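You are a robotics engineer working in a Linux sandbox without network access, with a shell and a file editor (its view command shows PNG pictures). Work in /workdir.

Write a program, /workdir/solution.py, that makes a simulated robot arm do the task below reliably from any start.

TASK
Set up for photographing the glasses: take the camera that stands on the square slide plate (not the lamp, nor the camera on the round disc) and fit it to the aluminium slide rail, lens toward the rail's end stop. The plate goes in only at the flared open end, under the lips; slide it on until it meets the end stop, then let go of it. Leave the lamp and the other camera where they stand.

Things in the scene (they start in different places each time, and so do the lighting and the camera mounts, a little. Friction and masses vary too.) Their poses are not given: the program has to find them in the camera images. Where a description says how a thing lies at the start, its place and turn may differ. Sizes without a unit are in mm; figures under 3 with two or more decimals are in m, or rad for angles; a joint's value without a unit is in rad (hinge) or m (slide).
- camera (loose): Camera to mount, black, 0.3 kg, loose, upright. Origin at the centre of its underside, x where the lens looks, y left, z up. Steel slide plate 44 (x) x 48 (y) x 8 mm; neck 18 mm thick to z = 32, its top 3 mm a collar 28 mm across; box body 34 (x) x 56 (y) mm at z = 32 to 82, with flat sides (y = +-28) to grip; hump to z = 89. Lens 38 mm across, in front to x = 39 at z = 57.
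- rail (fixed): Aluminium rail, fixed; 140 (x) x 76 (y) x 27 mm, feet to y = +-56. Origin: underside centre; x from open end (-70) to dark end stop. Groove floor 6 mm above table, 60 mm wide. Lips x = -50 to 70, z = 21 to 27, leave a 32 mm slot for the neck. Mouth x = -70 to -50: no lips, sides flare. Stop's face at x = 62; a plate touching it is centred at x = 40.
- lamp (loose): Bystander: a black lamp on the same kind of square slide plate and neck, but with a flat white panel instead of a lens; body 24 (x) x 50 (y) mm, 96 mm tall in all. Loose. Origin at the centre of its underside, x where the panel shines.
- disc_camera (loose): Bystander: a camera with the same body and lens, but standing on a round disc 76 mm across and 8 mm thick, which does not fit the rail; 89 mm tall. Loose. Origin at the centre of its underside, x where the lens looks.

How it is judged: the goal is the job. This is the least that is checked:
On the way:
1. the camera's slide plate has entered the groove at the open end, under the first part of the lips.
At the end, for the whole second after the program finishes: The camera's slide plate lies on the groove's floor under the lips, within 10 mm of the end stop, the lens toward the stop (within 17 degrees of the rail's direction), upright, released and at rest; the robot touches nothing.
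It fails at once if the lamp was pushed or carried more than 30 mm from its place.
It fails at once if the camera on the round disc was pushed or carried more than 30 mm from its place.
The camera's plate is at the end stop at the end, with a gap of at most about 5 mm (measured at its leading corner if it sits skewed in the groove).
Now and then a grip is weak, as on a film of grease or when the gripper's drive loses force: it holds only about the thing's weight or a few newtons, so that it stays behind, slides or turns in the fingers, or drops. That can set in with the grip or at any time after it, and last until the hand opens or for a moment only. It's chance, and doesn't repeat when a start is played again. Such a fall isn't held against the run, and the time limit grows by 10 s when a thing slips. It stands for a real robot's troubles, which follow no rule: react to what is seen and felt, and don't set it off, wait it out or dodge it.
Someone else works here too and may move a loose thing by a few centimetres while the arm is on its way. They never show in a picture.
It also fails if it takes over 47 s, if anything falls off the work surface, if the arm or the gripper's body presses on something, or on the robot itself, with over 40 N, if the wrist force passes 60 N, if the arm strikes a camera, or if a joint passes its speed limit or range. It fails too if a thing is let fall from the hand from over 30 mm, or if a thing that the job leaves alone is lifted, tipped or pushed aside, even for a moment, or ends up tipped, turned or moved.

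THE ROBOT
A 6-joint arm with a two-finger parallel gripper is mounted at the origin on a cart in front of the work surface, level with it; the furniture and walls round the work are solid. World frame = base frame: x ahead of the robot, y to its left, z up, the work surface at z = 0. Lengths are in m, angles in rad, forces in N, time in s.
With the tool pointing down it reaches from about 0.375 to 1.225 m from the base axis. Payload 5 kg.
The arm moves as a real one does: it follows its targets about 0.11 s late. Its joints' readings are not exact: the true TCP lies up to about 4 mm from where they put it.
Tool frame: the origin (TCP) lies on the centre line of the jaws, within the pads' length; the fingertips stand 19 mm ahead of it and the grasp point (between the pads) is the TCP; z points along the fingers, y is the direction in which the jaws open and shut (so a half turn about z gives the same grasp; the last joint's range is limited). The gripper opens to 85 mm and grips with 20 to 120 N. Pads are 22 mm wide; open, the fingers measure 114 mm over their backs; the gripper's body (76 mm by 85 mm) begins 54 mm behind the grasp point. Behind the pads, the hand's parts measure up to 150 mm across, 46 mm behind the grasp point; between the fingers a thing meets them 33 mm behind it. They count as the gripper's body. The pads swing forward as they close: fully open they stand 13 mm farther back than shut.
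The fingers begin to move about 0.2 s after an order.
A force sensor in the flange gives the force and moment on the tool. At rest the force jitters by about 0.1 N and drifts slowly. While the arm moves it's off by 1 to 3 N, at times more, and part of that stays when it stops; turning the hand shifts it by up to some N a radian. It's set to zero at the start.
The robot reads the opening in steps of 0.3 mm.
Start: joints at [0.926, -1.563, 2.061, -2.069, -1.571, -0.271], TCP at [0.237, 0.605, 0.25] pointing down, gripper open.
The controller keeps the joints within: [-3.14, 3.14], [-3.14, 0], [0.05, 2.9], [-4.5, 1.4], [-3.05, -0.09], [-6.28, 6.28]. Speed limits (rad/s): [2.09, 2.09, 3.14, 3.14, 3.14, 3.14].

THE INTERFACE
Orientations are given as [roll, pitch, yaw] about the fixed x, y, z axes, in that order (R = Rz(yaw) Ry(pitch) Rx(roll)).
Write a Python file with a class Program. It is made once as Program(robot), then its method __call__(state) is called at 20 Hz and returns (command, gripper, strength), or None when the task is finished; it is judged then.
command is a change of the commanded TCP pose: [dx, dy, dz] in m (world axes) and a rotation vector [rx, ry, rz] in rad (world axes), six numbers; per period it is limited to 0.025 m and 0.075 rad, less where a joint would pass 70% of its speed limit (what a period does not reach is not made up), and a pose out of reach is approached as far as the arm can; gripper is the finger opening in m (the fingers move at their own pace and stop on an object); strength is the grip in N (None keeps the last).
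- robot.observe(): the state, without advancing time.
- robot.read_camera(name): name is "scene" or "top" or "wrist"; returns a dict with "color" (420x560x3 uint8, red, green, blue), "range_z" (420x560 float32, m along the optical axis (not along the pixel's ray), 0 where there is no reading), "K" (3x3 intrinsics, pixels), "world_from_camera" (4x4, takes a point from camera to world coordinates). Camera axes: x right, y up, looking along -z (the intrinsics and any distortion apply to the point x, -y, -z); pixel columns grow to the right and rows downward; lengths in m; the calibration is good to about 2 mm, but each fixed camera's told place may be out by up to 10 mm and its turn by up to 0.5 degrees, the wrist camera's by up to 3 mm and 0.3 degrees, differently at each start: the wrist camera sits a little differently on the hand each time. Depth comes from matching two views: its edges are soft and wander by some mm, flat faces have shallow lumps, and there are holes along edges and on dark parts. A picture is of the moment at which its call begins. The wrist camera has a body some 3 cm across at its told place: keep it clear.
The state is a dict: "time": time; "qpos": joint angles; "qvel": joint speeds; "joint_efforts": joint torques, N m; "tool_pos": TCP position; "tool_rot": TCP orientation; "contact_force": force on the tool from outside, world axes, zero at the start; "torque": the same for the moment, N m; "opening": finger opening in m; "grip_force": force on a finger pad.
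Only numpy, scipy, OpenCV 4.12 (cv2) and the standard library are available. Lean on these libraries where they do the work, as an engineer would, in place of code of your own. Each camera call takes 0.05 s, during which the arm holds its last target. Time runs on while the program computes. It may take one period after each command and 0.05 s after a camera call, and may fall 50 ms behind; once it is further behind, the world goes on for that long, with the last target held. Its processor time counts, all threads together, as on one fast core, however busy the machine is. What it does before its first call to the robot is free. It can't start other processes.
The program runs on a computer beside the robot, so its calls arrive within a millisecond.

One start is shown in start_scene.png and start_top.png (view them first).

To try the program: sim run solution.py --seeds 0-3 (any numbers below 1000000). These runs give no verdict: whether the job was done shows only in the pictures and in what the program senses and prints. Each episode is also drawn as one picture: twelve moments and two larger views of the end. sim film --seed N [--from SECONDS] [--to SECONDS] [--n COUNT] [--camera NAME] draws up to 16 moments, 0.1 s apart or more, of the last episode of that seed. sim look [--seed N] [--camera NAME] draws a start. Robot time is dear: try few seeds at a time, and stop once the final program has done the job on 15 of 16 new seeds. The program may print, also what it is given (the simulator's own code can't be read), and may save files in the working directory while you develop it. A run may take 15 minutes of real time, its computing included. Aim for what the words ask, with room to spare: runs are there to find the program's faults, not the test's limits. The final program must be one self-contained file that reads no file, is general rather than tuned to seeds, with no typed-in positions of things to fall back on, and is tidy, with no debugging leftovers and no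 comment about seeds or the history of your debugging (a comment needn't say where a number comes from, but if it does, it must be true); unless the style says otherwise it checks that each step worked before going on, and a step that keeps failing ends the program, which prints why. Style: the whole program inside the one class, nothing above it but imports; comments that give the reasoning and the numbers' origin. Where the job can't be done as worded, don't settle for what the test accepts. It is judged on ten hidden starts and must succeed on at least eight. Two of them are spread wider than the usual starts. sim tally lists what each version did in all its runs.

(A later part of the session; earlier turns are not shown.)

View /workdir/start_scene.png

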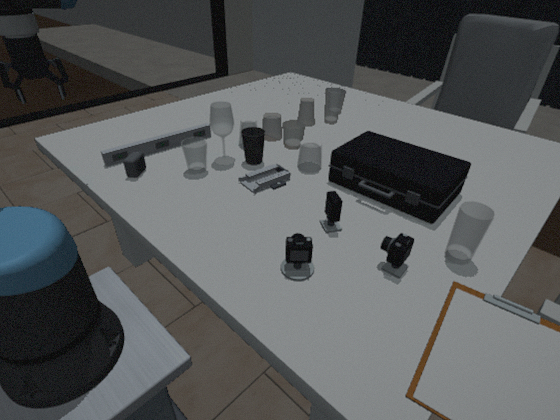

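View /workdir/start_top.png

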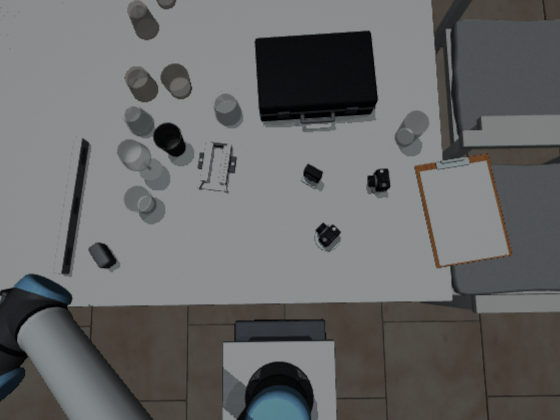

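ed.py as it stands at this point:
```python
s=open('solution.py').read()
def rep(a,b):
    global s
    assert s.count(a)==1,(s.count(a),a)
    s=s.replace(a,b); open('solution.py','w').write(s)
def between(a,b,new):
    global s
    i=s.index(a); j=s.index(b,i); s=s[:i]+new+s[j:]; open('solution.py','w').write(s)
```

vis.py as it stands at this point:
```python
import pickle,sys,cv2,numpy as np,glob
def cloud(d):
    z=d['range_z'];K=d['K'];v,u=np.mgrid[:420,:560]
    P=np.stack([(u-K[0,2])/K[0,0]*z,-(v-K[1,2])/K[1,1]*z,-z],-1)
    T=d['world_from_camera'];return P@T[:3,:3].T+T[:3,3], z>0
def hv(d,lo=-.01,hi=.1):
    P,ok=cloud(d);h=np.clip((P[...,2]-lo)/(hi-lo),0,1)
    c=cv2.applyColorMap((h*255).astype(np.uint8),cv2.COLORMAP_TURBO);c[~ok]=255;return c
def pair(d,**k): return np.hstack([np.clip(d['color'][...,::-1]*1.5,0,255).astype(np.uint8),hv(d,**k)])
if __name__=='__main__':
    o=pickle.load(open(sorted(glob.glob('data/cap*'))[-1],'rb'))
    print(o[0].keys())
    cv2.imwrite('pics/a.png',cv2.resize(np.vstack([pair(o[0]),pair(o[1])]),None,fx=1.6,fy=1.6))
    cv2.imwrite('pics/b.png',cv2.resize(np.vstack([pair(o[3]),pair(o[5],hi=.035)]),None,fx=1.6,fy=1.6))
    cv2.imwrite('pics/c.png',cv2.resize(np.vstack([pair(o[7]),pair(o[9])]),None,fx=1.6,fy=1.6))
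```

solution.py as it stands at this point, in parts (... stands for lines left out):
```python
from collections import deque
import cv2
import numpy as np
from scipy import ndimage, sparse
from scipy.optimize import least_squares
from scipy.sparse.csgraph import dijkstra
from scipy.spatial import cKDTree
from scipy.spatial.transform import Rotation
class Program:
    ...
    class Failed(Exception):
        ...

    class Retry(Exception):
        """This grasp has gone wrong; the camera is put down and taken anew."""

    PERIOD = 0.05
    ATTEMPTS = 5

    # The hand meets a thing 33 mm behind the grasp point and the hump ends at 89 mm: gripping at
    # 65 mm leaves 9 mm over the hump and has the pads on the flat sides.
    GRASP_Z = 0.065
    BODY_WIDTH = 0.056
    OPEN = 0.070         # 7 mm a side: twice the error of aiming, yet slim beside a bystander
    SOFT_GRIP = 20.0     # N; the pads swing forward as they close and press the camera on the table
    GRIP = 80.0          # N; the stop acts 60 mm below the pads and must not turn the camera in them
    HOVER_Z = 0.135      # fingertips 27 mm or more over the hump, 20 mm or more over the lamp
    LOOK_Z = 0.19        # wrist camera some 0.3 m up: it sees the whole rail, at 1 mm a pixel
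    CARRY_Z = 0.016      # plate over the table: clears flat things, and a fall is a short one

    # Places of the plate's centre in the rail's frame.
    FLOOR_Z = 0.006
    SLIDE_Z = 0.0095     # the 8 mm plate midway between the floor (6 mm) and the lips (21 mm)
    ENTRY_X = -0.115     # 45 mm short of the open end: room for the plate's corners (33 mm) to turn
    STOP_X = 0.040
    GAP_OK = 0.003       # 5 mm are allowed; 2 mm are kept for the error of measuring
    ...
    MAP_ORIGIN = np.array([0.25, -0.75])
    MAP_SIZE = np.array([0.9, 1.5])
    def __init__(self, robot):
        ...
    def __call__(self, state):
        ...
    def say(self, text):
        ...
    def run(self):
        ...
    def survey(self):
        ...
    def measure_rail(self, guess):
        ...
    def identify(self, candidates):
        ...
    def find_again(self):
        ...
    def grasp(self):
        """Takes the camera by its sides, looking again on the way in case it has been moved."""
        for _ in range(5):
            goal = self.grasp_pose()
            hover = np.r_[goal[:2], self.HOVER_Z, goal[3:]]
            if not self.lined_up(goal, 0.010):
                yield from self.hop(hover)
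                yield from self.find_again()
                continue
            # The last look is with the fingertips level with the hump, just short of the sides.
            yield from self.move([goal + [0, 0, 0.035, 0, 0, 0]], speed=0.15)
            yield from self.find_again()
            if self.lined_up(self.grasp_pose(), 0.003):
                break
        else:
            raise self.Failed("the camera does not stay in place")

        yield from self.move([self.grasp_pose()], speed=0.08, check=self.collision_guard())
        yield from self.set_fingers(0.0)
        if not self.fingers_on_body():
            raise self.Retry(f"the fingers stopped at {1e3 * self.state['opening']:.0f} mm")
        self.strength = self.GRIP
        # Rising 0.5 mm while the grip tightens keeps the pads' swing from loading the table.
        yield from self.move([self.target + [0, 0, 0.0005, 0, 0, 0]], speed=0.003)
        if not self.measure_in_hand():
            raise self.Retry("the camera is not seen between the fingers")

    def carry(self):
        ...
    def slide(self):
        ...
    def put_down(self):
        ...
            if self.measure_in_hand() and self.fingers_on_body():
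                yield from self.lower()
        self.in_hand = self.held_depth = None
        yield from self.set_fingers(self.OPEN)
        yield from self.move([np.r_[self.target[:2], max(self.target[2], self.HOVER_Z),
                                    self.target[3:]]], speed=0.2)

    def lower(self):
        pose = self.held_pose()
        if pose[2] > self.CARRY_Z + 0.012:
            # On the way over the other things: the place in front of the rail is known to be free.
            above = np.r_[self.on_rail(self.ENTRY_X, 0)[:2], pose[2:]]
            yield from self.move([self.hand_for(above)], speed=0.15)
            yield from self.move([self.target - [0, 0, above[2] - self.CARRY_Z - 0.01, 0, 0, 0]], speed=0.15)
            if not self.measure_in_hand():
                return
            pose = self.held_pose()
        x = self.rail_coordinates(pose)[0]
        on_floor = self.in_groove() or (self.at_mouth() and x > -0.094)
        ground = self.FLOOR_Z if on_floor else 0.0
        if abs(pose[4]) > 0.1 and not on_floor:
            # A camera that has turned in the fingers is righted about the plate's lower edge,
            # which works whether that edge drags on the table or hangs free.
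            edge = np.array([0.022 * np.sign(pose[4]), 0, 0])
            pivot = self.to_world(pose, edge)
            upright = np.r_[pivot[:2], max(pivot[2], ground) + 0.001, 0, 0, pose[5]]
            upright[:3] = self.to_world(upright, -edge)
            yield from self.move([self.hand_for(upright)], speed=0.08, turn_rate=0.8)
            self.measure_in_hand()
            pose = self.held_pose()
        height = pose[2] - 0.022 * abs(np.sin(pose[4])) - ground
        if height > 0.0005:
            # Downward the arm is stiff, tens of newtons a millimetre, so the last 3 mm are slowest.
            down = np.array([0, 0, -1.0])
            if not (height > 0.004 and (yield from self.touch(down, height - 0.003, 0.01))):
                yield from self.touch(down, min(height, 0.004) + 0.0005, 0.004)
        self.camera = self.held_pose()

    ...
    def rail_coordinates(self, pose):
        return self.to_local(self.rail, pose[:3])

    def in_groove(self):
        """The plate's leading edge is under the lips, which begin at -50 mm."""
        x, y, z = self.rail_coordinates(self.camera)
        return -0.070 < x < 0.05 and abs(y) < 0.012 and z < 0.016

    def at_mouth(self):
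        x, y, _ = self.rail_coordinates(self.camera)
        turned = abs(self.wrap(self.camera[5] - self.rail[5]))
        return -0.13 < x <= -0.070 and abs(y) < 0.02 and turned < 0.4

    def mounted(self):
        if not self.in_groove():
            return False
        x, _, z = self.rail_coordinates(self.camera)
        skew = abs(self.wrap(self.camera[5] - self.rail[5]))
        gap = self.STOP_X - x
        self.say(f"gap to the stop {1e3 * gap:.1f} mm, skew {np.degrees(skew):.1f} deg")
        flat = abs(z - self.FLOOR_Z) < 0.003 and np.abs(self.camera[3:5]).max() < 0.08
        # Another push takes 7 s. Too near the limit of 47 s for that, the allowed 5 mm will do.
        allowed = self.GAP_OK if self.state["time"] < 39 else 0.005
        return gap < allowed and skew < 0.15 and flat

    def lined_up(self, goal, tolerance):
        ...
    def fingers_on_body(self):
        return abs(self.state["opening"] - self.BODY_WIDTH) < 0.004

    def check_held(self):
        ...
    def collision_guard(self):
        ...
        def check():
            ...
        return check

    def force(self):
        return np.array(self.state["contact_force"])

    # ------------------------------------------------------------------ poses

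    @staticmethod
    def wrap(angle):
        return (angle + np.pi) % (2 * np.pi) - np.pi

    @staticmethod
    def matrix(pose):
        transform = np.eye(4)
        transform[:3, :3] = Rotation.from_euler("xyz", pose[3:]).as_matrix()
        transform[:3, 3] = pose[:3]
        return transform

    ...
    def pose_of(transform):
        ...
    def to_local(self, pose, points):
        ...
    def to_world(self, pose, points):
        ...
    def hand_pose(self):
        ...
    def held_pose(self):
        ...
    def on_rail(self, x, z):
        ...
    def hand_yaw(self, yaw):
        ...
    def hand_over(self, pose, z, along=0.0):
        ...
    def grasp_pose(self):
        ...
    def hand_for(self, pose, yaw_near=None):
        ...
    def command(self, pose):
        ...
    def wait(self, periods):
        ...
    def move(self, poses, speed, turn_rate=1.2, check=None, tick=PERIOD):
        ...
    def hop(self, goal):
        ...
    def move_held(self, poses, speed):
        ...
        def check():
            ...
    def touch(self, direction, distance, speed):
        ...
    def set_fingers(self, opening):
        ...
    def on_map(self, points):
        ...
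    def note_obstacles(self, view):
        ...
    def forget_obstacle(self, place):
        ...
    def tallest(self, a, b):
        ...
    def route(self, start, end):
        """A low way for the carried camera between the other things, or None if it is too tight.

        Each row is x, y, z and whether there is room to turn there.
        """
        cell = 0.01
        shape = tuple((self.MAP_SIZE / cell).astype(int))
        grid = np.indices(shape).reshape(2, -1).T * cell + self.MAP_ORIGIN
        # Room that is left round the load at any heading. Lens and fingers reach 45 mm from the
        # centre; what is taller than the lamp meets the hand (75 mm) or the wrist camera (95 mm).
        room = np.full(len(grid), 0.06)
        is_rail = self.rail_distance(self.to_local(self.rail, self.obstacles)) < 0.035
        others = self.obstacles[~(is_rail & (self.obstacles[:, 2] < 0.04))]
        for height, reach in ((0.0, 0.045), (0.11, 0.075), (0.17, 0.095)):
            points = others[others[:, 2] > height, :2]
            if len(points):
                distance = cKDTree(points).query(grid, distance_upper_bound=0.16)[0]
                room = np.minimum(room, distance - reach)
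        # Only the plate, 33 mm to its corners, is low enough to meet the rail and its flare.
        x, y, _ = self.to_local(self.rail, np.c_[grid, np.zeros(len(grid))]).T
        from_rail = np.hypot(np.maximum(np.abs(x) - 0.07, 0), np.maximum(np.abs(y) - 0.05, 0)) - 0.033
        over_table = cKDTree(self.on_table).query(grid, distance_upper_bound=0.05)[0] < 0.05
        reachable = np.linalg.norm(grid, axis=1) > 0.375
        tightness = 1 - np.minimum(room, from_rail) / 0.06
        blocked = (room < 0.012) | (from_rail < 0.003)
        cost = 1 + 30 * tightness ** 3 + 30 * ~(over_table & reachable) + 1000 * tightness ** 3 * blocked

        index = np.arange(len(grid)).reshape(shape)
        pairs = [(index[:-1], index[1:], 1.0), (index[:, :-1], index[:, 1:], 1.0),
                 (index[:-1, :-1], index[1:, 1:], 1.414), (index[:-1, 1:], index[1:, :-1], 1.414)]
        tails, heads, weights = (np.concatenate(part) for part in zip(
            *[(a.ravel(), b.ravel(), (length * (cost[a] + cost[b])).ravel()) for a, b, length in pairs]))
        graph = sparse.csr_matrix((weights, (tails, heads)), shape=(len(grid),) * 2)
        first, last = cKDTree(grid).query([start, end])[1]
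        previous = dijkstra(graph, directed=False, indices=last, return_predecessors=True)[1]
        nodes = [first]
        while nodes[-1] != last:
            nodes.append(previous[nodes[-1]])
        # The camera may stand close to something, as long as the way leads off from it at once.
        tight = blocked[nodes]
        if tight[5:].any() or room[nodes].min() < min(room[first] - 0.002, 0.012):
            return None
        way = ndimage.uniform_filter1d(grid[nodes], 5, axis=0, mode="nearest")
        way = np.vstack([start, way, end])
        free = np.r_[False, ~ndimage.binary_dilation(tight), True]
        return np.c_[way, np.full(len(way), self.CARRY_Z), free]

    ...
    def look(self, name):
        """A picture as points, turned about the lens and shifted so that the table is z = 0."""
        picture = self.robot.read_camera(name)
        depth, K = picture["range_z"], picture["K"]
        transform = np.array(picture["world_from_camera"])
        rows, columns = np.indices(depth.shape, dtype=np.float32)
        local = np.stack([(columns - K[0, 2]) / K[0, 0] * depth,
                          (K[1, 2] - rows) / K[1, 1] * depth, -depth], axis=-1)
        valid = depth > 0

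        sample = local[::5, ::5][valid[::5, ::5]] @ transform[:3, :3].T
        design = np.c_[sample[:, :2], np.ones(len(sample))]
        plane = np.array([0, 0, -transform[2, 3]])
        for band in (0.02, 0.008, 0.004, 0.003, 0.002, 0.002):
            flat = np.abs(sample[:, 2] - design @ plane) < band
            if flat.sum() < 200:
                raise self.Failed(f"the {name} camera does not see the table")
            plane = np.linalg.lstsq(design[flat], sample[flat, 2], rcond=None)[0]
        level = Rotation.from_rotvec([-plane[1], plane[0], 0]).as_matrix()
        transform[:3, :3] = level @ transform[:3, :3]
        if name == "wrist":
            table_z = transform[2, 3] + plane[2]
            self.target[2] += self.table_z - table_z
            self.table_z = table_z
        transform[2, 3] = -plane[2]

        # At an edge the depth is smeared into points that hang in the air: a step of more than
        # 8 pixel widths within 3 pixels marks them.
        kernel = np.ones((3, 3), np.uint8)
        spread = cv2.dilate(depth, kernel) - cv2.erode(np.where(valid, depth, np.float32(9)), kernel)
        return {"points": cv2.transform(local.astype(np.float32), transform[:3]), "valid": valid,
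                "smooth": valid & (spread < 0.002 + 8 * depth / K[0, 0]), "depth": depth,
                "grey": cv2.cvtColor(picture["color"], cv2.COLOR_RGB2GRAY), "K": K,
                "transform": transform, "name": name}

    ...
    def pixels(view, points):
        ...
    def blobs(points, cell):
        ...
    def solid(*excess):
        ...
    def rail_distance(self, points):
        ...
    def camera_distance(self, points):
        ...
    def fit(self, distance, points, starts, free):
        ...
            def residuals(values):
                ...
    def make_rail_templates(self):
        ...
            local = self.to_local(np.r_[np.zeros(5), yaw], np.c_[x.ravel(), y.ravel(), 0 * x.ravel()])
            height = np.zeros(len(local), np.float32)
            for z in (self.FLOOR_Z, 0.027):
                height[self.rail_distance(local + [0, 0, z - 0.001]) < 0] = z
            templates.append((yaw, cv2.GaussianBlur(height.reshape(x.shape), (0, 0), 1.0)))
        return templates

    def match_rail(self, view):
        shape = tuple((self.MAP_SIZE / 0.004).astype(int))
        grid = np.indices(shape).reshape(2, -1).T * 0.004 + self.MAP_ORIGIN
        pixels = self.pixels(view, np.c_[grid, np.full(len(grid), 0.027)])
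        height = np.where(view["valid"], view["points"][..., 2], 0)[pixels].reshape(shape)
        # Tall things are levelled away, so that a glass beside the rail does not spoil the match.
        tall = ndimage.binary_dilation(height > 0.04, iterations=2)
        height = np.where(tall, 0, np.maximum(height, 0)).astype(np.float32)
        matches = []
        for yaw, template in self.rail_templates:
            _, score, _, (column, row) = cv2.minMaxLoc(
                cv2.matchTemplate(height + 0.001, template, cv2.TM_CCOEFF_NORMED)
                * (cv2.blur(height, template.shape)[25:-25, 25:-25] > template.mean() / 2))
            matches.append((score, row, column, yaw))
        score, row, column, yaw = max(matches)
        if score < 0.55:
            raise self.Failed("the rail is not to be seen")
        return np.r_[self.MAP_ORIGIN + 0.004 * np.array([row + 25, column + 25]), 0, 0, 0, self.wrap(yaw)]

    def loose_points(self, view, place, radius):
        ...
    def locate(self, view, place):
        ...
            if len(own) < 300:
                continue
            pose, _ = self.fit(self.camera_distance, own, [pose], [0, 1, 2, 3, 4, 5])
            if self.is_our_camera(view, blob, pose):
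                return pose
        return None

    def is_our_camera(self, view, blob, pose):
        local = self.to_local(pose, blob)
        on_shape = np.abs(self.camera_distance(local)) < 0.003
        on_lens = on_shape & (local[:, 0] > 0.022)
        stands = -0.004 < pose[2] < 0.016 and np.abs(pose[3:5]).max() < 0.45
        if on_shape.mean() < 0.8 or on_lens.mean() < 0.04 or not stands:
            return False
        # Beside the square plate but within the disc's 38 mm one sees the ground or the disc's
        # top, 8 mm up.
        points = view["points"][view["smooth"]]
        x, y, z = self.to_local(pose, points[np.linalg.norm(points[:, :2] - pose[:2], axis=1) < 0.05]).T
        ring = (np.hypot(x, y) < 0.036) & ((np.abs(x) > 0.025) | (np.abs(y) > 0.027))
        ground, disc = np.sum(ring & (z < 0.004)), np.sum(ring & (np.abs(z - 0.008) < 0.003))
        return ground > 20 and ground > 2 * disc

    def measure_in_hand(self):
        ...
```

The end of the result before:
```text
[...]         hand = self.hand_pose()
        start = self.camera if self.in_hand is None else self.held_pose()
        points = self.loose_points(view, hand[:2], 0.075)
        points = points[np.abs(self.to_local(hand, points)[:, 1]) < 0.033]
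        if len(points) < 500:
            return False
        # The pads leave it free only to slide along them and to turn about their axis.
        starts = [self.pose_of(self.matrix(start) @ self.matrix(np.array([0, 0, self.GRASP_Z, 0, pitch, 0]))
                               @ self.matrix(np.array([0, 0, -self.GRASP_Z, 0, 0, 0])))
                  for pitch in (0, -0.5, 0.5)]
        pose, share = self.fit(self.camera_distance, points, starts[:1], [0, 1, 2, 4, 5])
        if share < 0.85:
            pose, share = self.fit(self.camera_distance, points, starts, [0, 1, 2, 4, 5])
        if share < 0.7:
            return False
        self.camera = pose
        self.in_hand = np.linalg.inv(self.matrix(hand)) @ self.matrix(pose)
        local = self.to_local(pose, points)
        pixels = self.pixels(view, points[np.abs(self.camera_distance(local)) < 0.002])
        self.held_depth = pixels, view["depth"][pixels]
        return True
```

```bash
cd /workdir; python3 - <<'E'
from ed import *
between("    # The hand meets a thing 33","    BODY_WIDTH",'''    # The hand meets a thing 33 mm behind the grasp point, and about there its knuckles stick out.
    # Gripping at 69 mm keeps both over the hump (89 mm) and the lamp (96 mm), with the pads
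    # well on the flat sides (32 to 82 mm).
    GRASP_Z = 0.069
''')
rep("# The last look is with the fingertips level with the hump, just short of the sides.","# The last look is with the fingertips just over the body's top.")
rep("goal + [0, 0, 0.035, 0, 0, 0]","goal + [0, 0, 0.032, 0, 0, 0]")
rep("(0.11, 0.075)","(0.105, 0.075)")
rep("the stop acts 60 mm below","the stop acts 65 mm below")
rep("    SOFT_GRIP = 20.0     # N; the pads swing forward as they close and press the camera on the table","    SOFT_GRIP = 20.0     # N, for closing: the pads swing forward and press the camera on the table")
between("        sample = local[::5, ::5]","        level = Rotation","""        plane = self.table_plane(local[::7, ::7][valid[::7, ::7]] @ transform[:3, :3].T, transform[2, 3])
""")
rep('''    @staticmethod
    def pixels(''','''    def table_plane(self, points, lens_height):
        """The table as z = a x + b y + c, from points in world axes about the lens."""
        points = points[np.abs(points[:, 2] + lens_height) < 0.025]
        if len(points) < 200:
            raise self.Failed("the table is not to be seen")
        design = np.c_[points[:, :2], np.ones(len(points))]
        band = 0.0015 + 0.001 * lens_height    # the noise grows with the range
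        # Of planes through random points, the table is the one with many points on it and none
        # under it. That tells it from a flat thing lying on it, such as a clipboard.
        picks = np.random.default_rng(0).integers(len(points), size=(60, 4))
        planes = (np.linalg.pinv(design[picks]) @ points[picks, 2:])[..., 0]
        above = points[:, 2] - planes @ design.T
        plane = planes[np.argmax((np.abs(above) < band).sum(axis=1) - 2 * (above < -2 * band).sum(axis=1))]
        for _ in range(3):
            flat = np.abs(points[:, 2] - design @ plane) < band
            plane = np.linalg.lstsq(design[flat], points[flat, 2], rcond=None)[0]
        return plane

    @staticmethod
    def pixels(''')
between("        matches = []\n","        score, row, column, yaw = max",'''        # A correlation ignores scale, so places too flat to hold the rail are left out.
        mean_height = cv2.blur(height, (51, 51))[25:-25, 25:-25]
        matches = []
        for yaw, template in self.rail_templates:
            scores = cv2.matchTemplate(height, template, cv2.TM_CCOEFF_NORMED)
            _, score, _, (column, row) = cv2.minMaxLoc(scores * (mean_height > template.mean() / 2))
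            matches.append((score, row, column, yaw))
''')
rep("    def match_rail(self, view):\n",'    def match_rail(self, view):\n        """Rough pose of the rail: where one of the templates best fits the map of heights."""\n')
rep("    def lower(self):\n",'    def lower(self):\n        """Brings the held camera down until it touches the table or the groove\'s floor."""\n')
rep("    def is_our_camera(self, view, blob, pose):\n",'    def is_our_camera(self, view, blob, pose):\n        """Whether the thing has a camera\'s body and lens, stands, and has no disc under it."""\n')
rep("    def at_mouth(self):\n",'    def at_mouth(self):\n        """The camera is lined up with the rail, between the point of entry and the lips."""\n')
rep("    def mounted(self):\n",'    def mounted(self):\n        """The camera stands flat in the groove at the stop, lens first."""\n')
rep("        on_floor = self.in_groove()","        # From -92 mm on, the plate's leading edge is over the floor.\n        on_floor = self.in_groove()")
E
python3 - <<'E'
from vis import *
import time
from solution import Program
np.set_printoptions(precision=4,suppress=True,linewidth=160)
for fn in sorted(glob.glob('data/run*')):
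    f,L,rail=pickle.load(open(fn,'rb'))
    class R:
        d=f[0]
        def observe(s): return s.d['st']
        def read_camera(s,n): return s.d
    r=R();p=Program(r);g,c=p.survey();tz=[];dp=[]
    for d in f[1:]:
        r.d=d;t=time.process_time();v=p.look(d['name']);t=time.process_time()-t
        if d['name']=='wrist':
            tz.append(p.table_z)
            P=v['points'][::7,::7][v['valid'][::7,::7]].astype(float);P=P[abs(P[:,2])<.003];m=P.mean(0);P[P[:,0]>np.percentile(P[:,0],55),2]+=.005
            dp.append(abs(p.table_plane(P-[m[0],m[1],.25],.25)+[0,0,.25]))
    print((g-rail)[[0,1,5]],len(c),(np.array(tz)*1e3).round(1)[:9],np.max(dp,0),round(t,3))
E
. mk.sh
mk i1.py "s.camera[2]>.012 and np.linalg.norm(s.camera[:2]-s.on_rail(-.115,0)[:2])<.2" 0.14
cat solution.py devtail.py > i2.py; cat >> i2.py <<'E'
Dev=Program
class Program(Dev):
    n=0
    def route(s,a,b): return None if s.n==2 else super().route(a,b)
    def check_held(s):
        if s.n==2 and s.camera[2]>.05 and np.linalg.norm(s.camera[:2]-s.p0)>.08: raise s.Retry('forced high')
        super().check_held()
    def carry(s):
        s.n+=1; h=s.held_pose(); s.p0=h[:2]
        if s.n==1:
            yield from s.move_held([np.r_[h[:2],.016,0,0,h[5]],np.r_[h[:2],.016,0,-.35,h[5]]],.06)
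            raise s.Retry('forced tilt')
        yield from super().carry()
E
sim run i1.py --seeds 18 | cut -c1-170; sim run i2.py --seeds 4 | cut -c1-170
```

```text
[-0.0023  0.007   0.0757] 5 [-0.5 -0.9 -0.7 -1.1 -0.9 -0.7 -0.7 -0.4 -0.7] [0.0399 0.0108 0.0027] 0.013
[ 0.0018 -0.0005  0.0151] 5 [2.8 2.5 2.7 2.1 2.  2.1 2.1 2.7 2.8] [0.0376 0.0114 0.0026] 0.003
[ 0.0064 -0.0076  0.0706] 5 [ 0.  -0.2 -0.  -0.8 -0.9 -1.  -1.  -0.3 -0.2] [0.0314 0.0072 0.0025] 0.007
[0.0043 0.0016 0.0841] 5 [4.3 4.3 4.2 3.9 3.7 3.4 3.5 3.6 3.6] [0.0291 0.0045 0.0022] 0.003
[-0.0052 -0.0015 -0.0122] 5 [2.9 2.6 2.8 2.6 2.5 2.4 2.4 2.6 2.5] [0.0316 0.0044 0.0022] 0.007
[-0.0082 -0.0006  0.0429] 5 [ 0.4  0.4  0.2 -0.9 -1.  -1.  -1.   0.1  0.2] [0.0275 0.0059 0.0024] 0.007
[ 0.0086  0.0031 -0.0097] 5 [3.  3.  2.9 2.8 2.7 2.8 2.6 2.7 2.8] [0.0307 0.0054 0.0024] 0.007
[ 0.001   0.0023 -0.0356] 5 [3.3 3.1 3.1 3.  2.9 2.9 3.  3.  3.2] [0.0335 0.0094 0.0024] 0.007
seed 18: ran (28.33 s, 0.38 s of it while the program computed)
  peaks (forces smoothed over 0.04 s; joint_speed as a share of its limit): {'wrist_N': 20.8, 'joint_speed': 0.56}; upsets: ['camera was moved 35 mm at 3.5 s']
  printed:
    [  2.1 s] rail at [0.534 0.279], heading -17 deg
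    [  4.2 s]    locate [ 0.5666 -0.2369 -0.0005  0.0048 -0.001   0.4959] rail [ 0.1829 -0.4833 -0.0005] tz 0.0037
    [  4.2 s] camera at [ 0.567 -0.237], heading 28 deg
    [  5.5 s]    locate [ 0.5649 -0.2361 -0.0005  0.0012  0.0027  0.477 ] rail [ 0.1811 -0.4831 -0.0005] tz 0.0031
    [  6.2 s]    locate [ 0.5645 -0.2362 -0.0004 -0.0003  0.0079  0.4759] rail [ 0.1808 -0.4833 -0.0004] tz 0.0030
    [  8.1 s]    inhand True [ 0.0006 -0.0003  0.0696  3.1413 -0.0079  3.1369] rail [ 0.1809 -0.4836 -0.0004] [-0.0003  0.0079  0.4806] tz 0.0029
    [  9.0 s]    route len 0.70 clearance 0.087 rmin 0.380
    [ 12.8 s]    INJECT
    [ 13.1 s] trying again: the grip has lost its force
    [ 13.3 s]    inhand True [-0.0008 -0.0013  0.0863  3.1412 -0.0163 -3.1349] rail [-0.1132 -0.1489 -0.0004] [-0.0001  0.0069 -0.11  ] tz 0.0033
    [ 14.7 s]    locate [ 0.382   0.1719 -0.0004  0.0011  0.0039 -0.1191] rail [-0.1136 -0.1468 -0.0004] tz 0.0036
    [ 15.4 s]    locate [ 0.3819  0.1716 -0.0004 -0.003   0.0069 -0.1078] rail [-0.1137 -0.1472 -0.0004] tz 0.0034
    [ 17.3 s]    inhand True [ 0.0006  0.0003  0.0696  3.1386 -0.0091 -3.1405] rail [-0.1139 -0.1468 -0.0004] [-0.003   0.0091 -0.1089] tz 0.0033
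    [ 18.3 s]    route len 0.18 clearance 0.117 rmin 0.419
    [ 20.1 s]    inhand True [ 0.0006  0.0004  0.0696  3.1386 -0.0088  3.1361] rail [-0.1152 -0.0002  0.0157] [-0.0003  0.0004 -0.2928] tz 0.0034
    [ 24.4 s] the end stop is felt
    [ 24.6 s]    inhand True [ 0.0007 -0.      0.0697  3.1386 -0.0096  3.1348] rail [ 0.0386 -0.0005  0.009 ] [-0.0003  0.0016 -0.297 ] tz 0.0035
    [ 27.0 s]    locate [ 0.5708  0.268   0.0055  0.0027  0.0057 -0.3182] rail [0.0385 0.0005 0.0055] tz 0.0036
    [ 27.0 s] gap to the stop 1.5 mm, skew 1.1 deg
    [ 27.0 s] done: the camera stands at the end stop
    id 313199
seed 18 drawn, picture: /workdir/pics/film_20_18.png
1 run
seed 4: ran (35.23 s, 0.43 s of it while the program computed)
  peaks (forces smoothed over 0.04 s; joint_speed as a share of its limit): {'wrist_N': 10.73, 'joint_speed': 0.45}
  printed:
    [  2.6 s] rail at [0.695 0.132], heading -18 deg
    [  4.6 s]    locate None rail None tz -0.0010
    [  5.7 s]    locate [ 0.4846 -0.1049 -0.0005  0.0041 -0.0005 -0.5135] rail [-0.1282 -0.29   -0.0005] tz -0.0010
    [  5.7 s] camera at [ 0.485 -0.105], heading -29 deg
    [  6.5 s]    locate [ 0.4838 -0.1048 -0.0005 -0.0013  0.0074 -0.5206] rail [-0.129  -0.2902 -0.0005] tz -0.0011
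    [  7.2 s]    locate [ 0.4838 -0.1044 -0.0005  0.0028  0.008  -0.5147] rail [-0.1291 -0.2898 -0.0005] tz -0.0012
    [  9.2 s]    inhand True [ 0.0007 -0.0004  0.0693 -3.1389 -0.0096  3.1356] rail [-0.1295 -0.2903 -0.0003] [ 0.0028  0.0101 -0.5087] tz -0.0013
    [  9.4 s] trying again: the camera has slipped in the fingers
    [  9.6 s]    inhand True [ 0.0007 -0.0003  0.0779 -3.1389 -0.0154  3.1361] rail [-0.1294 -0.2902 -0.0003] [ 0.0013  0.0104 -0.5092] tz -0.0013
    [ 11.0 s]    locate [ 0.4837 -0.105  -0.0004  0.0025  0.0042 -0.5089] rail [-0.129  -0.2903 -0.0004] tz -0.0011
    [ 11.8 s]    locate [ 0.4836 -0.1045 -0.0004  0.0035  0.0074 -0.5072] rail [-0.1292 -0.2899 -0.0004] tz -0.0012
    [ 13.7 s]    inhand True [ 0.0009  0.0002  0.0695 -3.1381 -0.0123  3.1413] rail [-0.1296 -0.2899 -0.0004] [ 0.0035  0.0125 -0.5069] tz -0.0013
    [ 14.5 s] no way round the other things: going over them
    [ 15.7 s] trying again: forced high
    [ 15.9 s]    inhand True [ 0.0008 -0.0011  0.0695 -3.1381 -0.0123 -3.1408] rail [-0.1247 -0.1855  0.057 ] [ 0.      0.0008 -0.4356] tz -0.0011
    [ 18.3 s]    inhand True [ 0.0009  0.0002  0.0696 -3.1381 -0.0136  3.1402] rail [-0.1153  0.0012  0.0257] [-0.0003  0.003  -0.4335] tz -0.0011
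    [ 23.4 s]    locate [ 0.5859  0.1688 -0.0005  0.0017  0.0067 -0.4414] rail [-0.1149  0.0015 -0.0005] tz -0.0011
    [ 24.2 s]    locate [ 0.5857  0.169  -0.0004  0.0031  0.0095 -0.4339] rail [-0.1152  0.0016 -0.0004] tz -0.0011
    [ 26.0 s]    inhand True [ 0.0007  0.0007  0.0696 -3.1385 -0.0097 -3.1393] rail [-0.1152  0.0021 -0.0004] [ 0.0031  0.0099 -0.4362] tz -0.0012
    [ 26.9 s]    inhand True [ 0.0008  0.0001  0.0696 -3.1385 -0.0108  3.1413] rail [-0.1154 -0.0007  0.0092] [-0.0002  0.0019 -0.3066] tz -0.0012
    [ 31.1 s] the end stop is felt
    [ 31.3 s]    inhand True [ 0.0009  0.0003  0.0697 -3.1385 -0.0109 -3.1392] rail [0.0391 0.0001 0.0089] [-0.0002  0.0009 -0.3119] tz -0.0010
    [ 33.9 s]    locate [ 0.7324  0.12    0.0055 -0.0042  0.0022 -0.3163] rail [ 0.0395 -0.0003  0.0055] tz -0.0009
    [ 33.9 s] gap to the stop 0.5 mm, skew 0.4 deg
    [ 33.9 s] done: the camera stands at the end stop
    id 846118
seed 4 drawn, picture: /workdir/pics/film_21_4.png
1 run
```

```bash
cd /workdir; python3 - <<'E'
from ed import *
rep("""        plane = self.table_plane(local[::7, ::7][valid[::7, ::7]] @ transform[:3, :3].T, transform[2, 3])
""","""        sample = cv2.medianBlur(depth, 5)[::7, ::7, None] * rays[::7, ::7]
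        plane = self.table_plane(sample.reshape(-1, 3) @ transform[:3, :3].T, transform[2, 3])
""")
between("        local = np.stack([(columns","        valid = depth > 0","""        rays = np.stack([(columns - K[0, 2]) / K[0, 0], (K[1, 2] - rows) / K[1, 1],
                         -np.ones_like(rows)], axis=-1).astype(np.float32)
""")
rep("cv2.transform(local.astype(np.float32), transform[:3])","cv2.transform(rays * depth[..., None], transform[:3])")
rep("band = 0.0015 + 0.001 * lens_height","band = 0.0003 + 0.002 * lens_height")
rep("size=(60, 4)","size=(150, 3)")
E
python3 - <<'E'
from vis import *
import time
from solution import Program
np.set_printoptions(precision=4,suppress=True,linewidth=160)
for fn in sorted(glob.glob('data/run*')):
    f,L,rail=pickle.load(open(fn,'rb'))
    class R:
        d=f[0]
        def observe(s): return s.d['st']
        def read_camera(s,n): return s.d
    r=R();p=Program(r);g,c=p.survey();tz=[];dp=[];ft=[]
    for d in f:
        r.d=d;t=time.process_time();v=p.look(d['name']);t=time.process_time()-t
        if d['name']=='wrist':
            tz.append(p.table_z);T=v['transform']
            P=v['points'];m=v['valid']&(abs(P[...,2])<.003);k=m&(P[...,0]>np.percentile(P[m][:,0],55))
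            e=dict(d);e['range_z']=np.where(k,d['range_z']*(1-.005/T[2,3]),d['range_z']).astype(np.float32);r.d=e
            dp.append(abs(p.look('wrist')['transform']-T)[2])
        else:
            P=v['points'][v['valid']];P=P[(abs(P[:,2])<.006)&(abs(P[:,0]-.55)<.2)&(abs(P[:,1])<.3)];ft.append(np.median(P[:,2]))
    print((g-rail)[[0,1,5]],len(c),(np.array(tz)*1e3).round(1)[:9],np.max(dp,0),np.array(ft),round(t,3))
E
cat solution.py devtail.py > i2.py; cat >> i2.py <<'E'
Dev=Program
class Program(Dev):
    n=0
    def carry(s):
        h=s.held_pose()
        if s.n==0:
            yield from s.move_held([np.r_[h[:2],.016,0,0,h[5]],np.r_[h[:2],.016,0,-.35,h[5]]],.06)
            s.n=1; raise s.Retry('forced tilt')
        yield from super().carry()
E
sim run i2.py --seeds 19 | cut -c1-170
```

```text
[-0.0063  0.007   0.0757] 5 [-0.6 -0.9 -0.8 -1.1 -0.9 -0.7 -0.8 -0.4 -0.7] [0.0009 0.0007 0.0002 0.    ] [-0.0001 -0.0001  0.0004 -0.0002  0.0002] 0.018
[ 0.0018 -0.0005  0.0151] 5 [2.8 2.5 2.6 2.1 2.1 2.  2.1 2.7 2.8] [0.0001 0.0008 0.0003 0.    ] [0.0001 0.0001 0.0002] 0.026
[ 0.0042 -0.0009 -0.0507] 5 [3.7 3.7 3.1 3.  2.9 3.  3.3 3.5 3.4] [0.0001 0.0007 0.0002 0.    ] [-0.0001 -0.0002  0.     -0.0001 -0.0001] 0.017
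[ 0.0024 -0.0076  0.0706] 5 [ 0.  -0.2 -0.  -0.9 -0.9 -1.  -0.9 -0.3 -0.2] [0.0002 0.0004 0.0001 0.    ] [-0.0002 -0.      0.0003] 0.029
[0.0043 0.0016 0.0841] 5 [4.3 4.3 4.2 3.9 3.7 3.4 3.5 3.5 3.6] [0.0002 0.0014 0.0005 0.0001] [0.     0.0001 0.0003] 0.029
[-0.0052 -0.0015 -0.0122] 5 [2.9 2.6 2.8 2.6 2.5 2.4 2.4 2.6 2.5] [0.0001 0.0007 0.0002 0.    ] [-0.0001 -0.      0.0001] 0.029
[-0.0042 -0.0006  0.0429] 5 [ 0.4  0.4  0.3 -0.9 -1.  -1.  -1.   0.1  0.2] [0.0005 0.001  0.0003 0.    ] [-0.     -0.      0.0001] 0.018
[ 0.0086 -0.0009 -0.0097] 5 [2.9 3.  2.9 2.8 2.7 2.8 2.6 2.7 2.8] [0.0003 0.0005 0.0002 0.    ] [ 0.     -0.      0.0003] 0.03
[-0.0009  0.0016 -0.0399] 5 [-0.8 -1.  -1.  -1.1 -1.2 -1.3 -1.3 -1.1 -1.2] [0.0002 0.0007 0.0002 0.    ] [-0.0002 -0.0001  0.0003] 0.017
[-0.003   0.0023 -0.0356] 5 [3.3 3.1 3.1 3.  2.9 3.  3.  3.1 3.2] [0.0002 0.0008 0.0003 0.    ] [-0.0001 -0.0001  0.0001] 0.028
seed 19: ran (29.32 s, 0.28 s of it while the program computed)
  peaks (forces smoothed over 0.04 s; joint_speed as a share of its limit): {'wrist_N': 12.71, 'joint_speed': 0.51}
  printed:
    [  2.3 s] rail at [0.596 0.215], heading -19 deg
    [  4.3 s]    locate None rail None tz 0.0017
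    [  5.8 s]    locate [ 0.4632  0.0255 -0.0004  0.0022  0.0023 -0.546 ] rail [-0.0626 -0.223  -0.0004] tz 0.0018
    [  5.8 s] camera at [0.463 0.026], heading -31 deg
    [  6.5 s]    locate [ 0.4619  0.0252 -0.0004  0.0017  0.0086 -0.5443] rail [-0.0637 -0.2237 -0.0004] tz 0.0016
    [  7.3 s]    locate [ 0.4621  0.0253 -0.0004  0.0037  0.0052 -0.5429] rail [-0.0636 -0.2236 -0.0004] tz 0.0015
    [  9.2 s]    inhand True [ 0.0008 -0.0013  0.0696 -3.138  -0.0076 -3.1353] rail [-0.0643 -0.225  -0.0004] [ 0.0037  0.0076 -0.5493] tz 0.0014
    [ 10.4 s] trying again: forced tilt
    [ 10.6 s]    inhand True [ 0.0011 -0.0015  0.0696 -3.1381 -0.0121 -3.1349] rail [-0.0649 -0.2252  0.016 ] [-0.0001 -0.3448 -0.5496] tz 0.0012
    [ 11.7 s]    inhand True [ 0.0008 -0.0015  0.0696 -3.1381 -0.0081 -3.1384] rail [-0.0636 -0.2255  0.009 ] [-0.0001 -0.0035 -0.5461] tz 0.0015
    [ 15.0 s]    locate [ 0.4616  0.0239 -0.0004  0.0054  0.0065 -0.5554] rail [-0.0635 -0.225  -0.0004] tz 0.0016
    [ 15.7 s]    locate [ 0.4613  0.0237 -0.0004  0.0023  0.0079 -0.5465] rail [-0.0637 -0.2253 -0.0004] tz 0.0015
    [ 17.6 s]    inhand True [ 0.0011 -0.0015  0.0696 -3.1393 -0.0128 -3.1396] rail [-0.0645 -0.2268 -0.0004] [ 0.0023  0.0127 -0.5485] tz 0.0014
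    [ 18.5 s]    route len 0.28 clearance 0.158 rmin 0.436
    [ 21.1 s]    inhand True [ 0.001  -0.0013  0.0696 -3.1394 -0.0103 -3.1355] rail [-0.1152  0.0001  0.0158] [-0.0002 -0.0019 -0.3418] tz 0.0015
    [ 25.4 s] the end stop is felt
    [ 25.6 s]    inhand True [ 0.0009 -0.0015  0.0697 -3.1394 -0.0091 -3.1366] rail [ 0.0391 -0.0003  0.0091] [-0.0002 -0.0006 -0.3344] tz 0.0016
    [ 28.0 s]    locate [ 0.6325  0.2028  0.0055  0.0046  0.0097 -0.3423] rail [0.0389 0.0002 0.0055] tz 0.0017
    [ 28.0 s] gap to the stop 1.1 mm, skew 0.4 deg
    [ 28.0 s] done: the camera stands at the end stop
    id 948122
seed 19 drawn, picture: /workdir/pics/film_22_19.png
1 run
```

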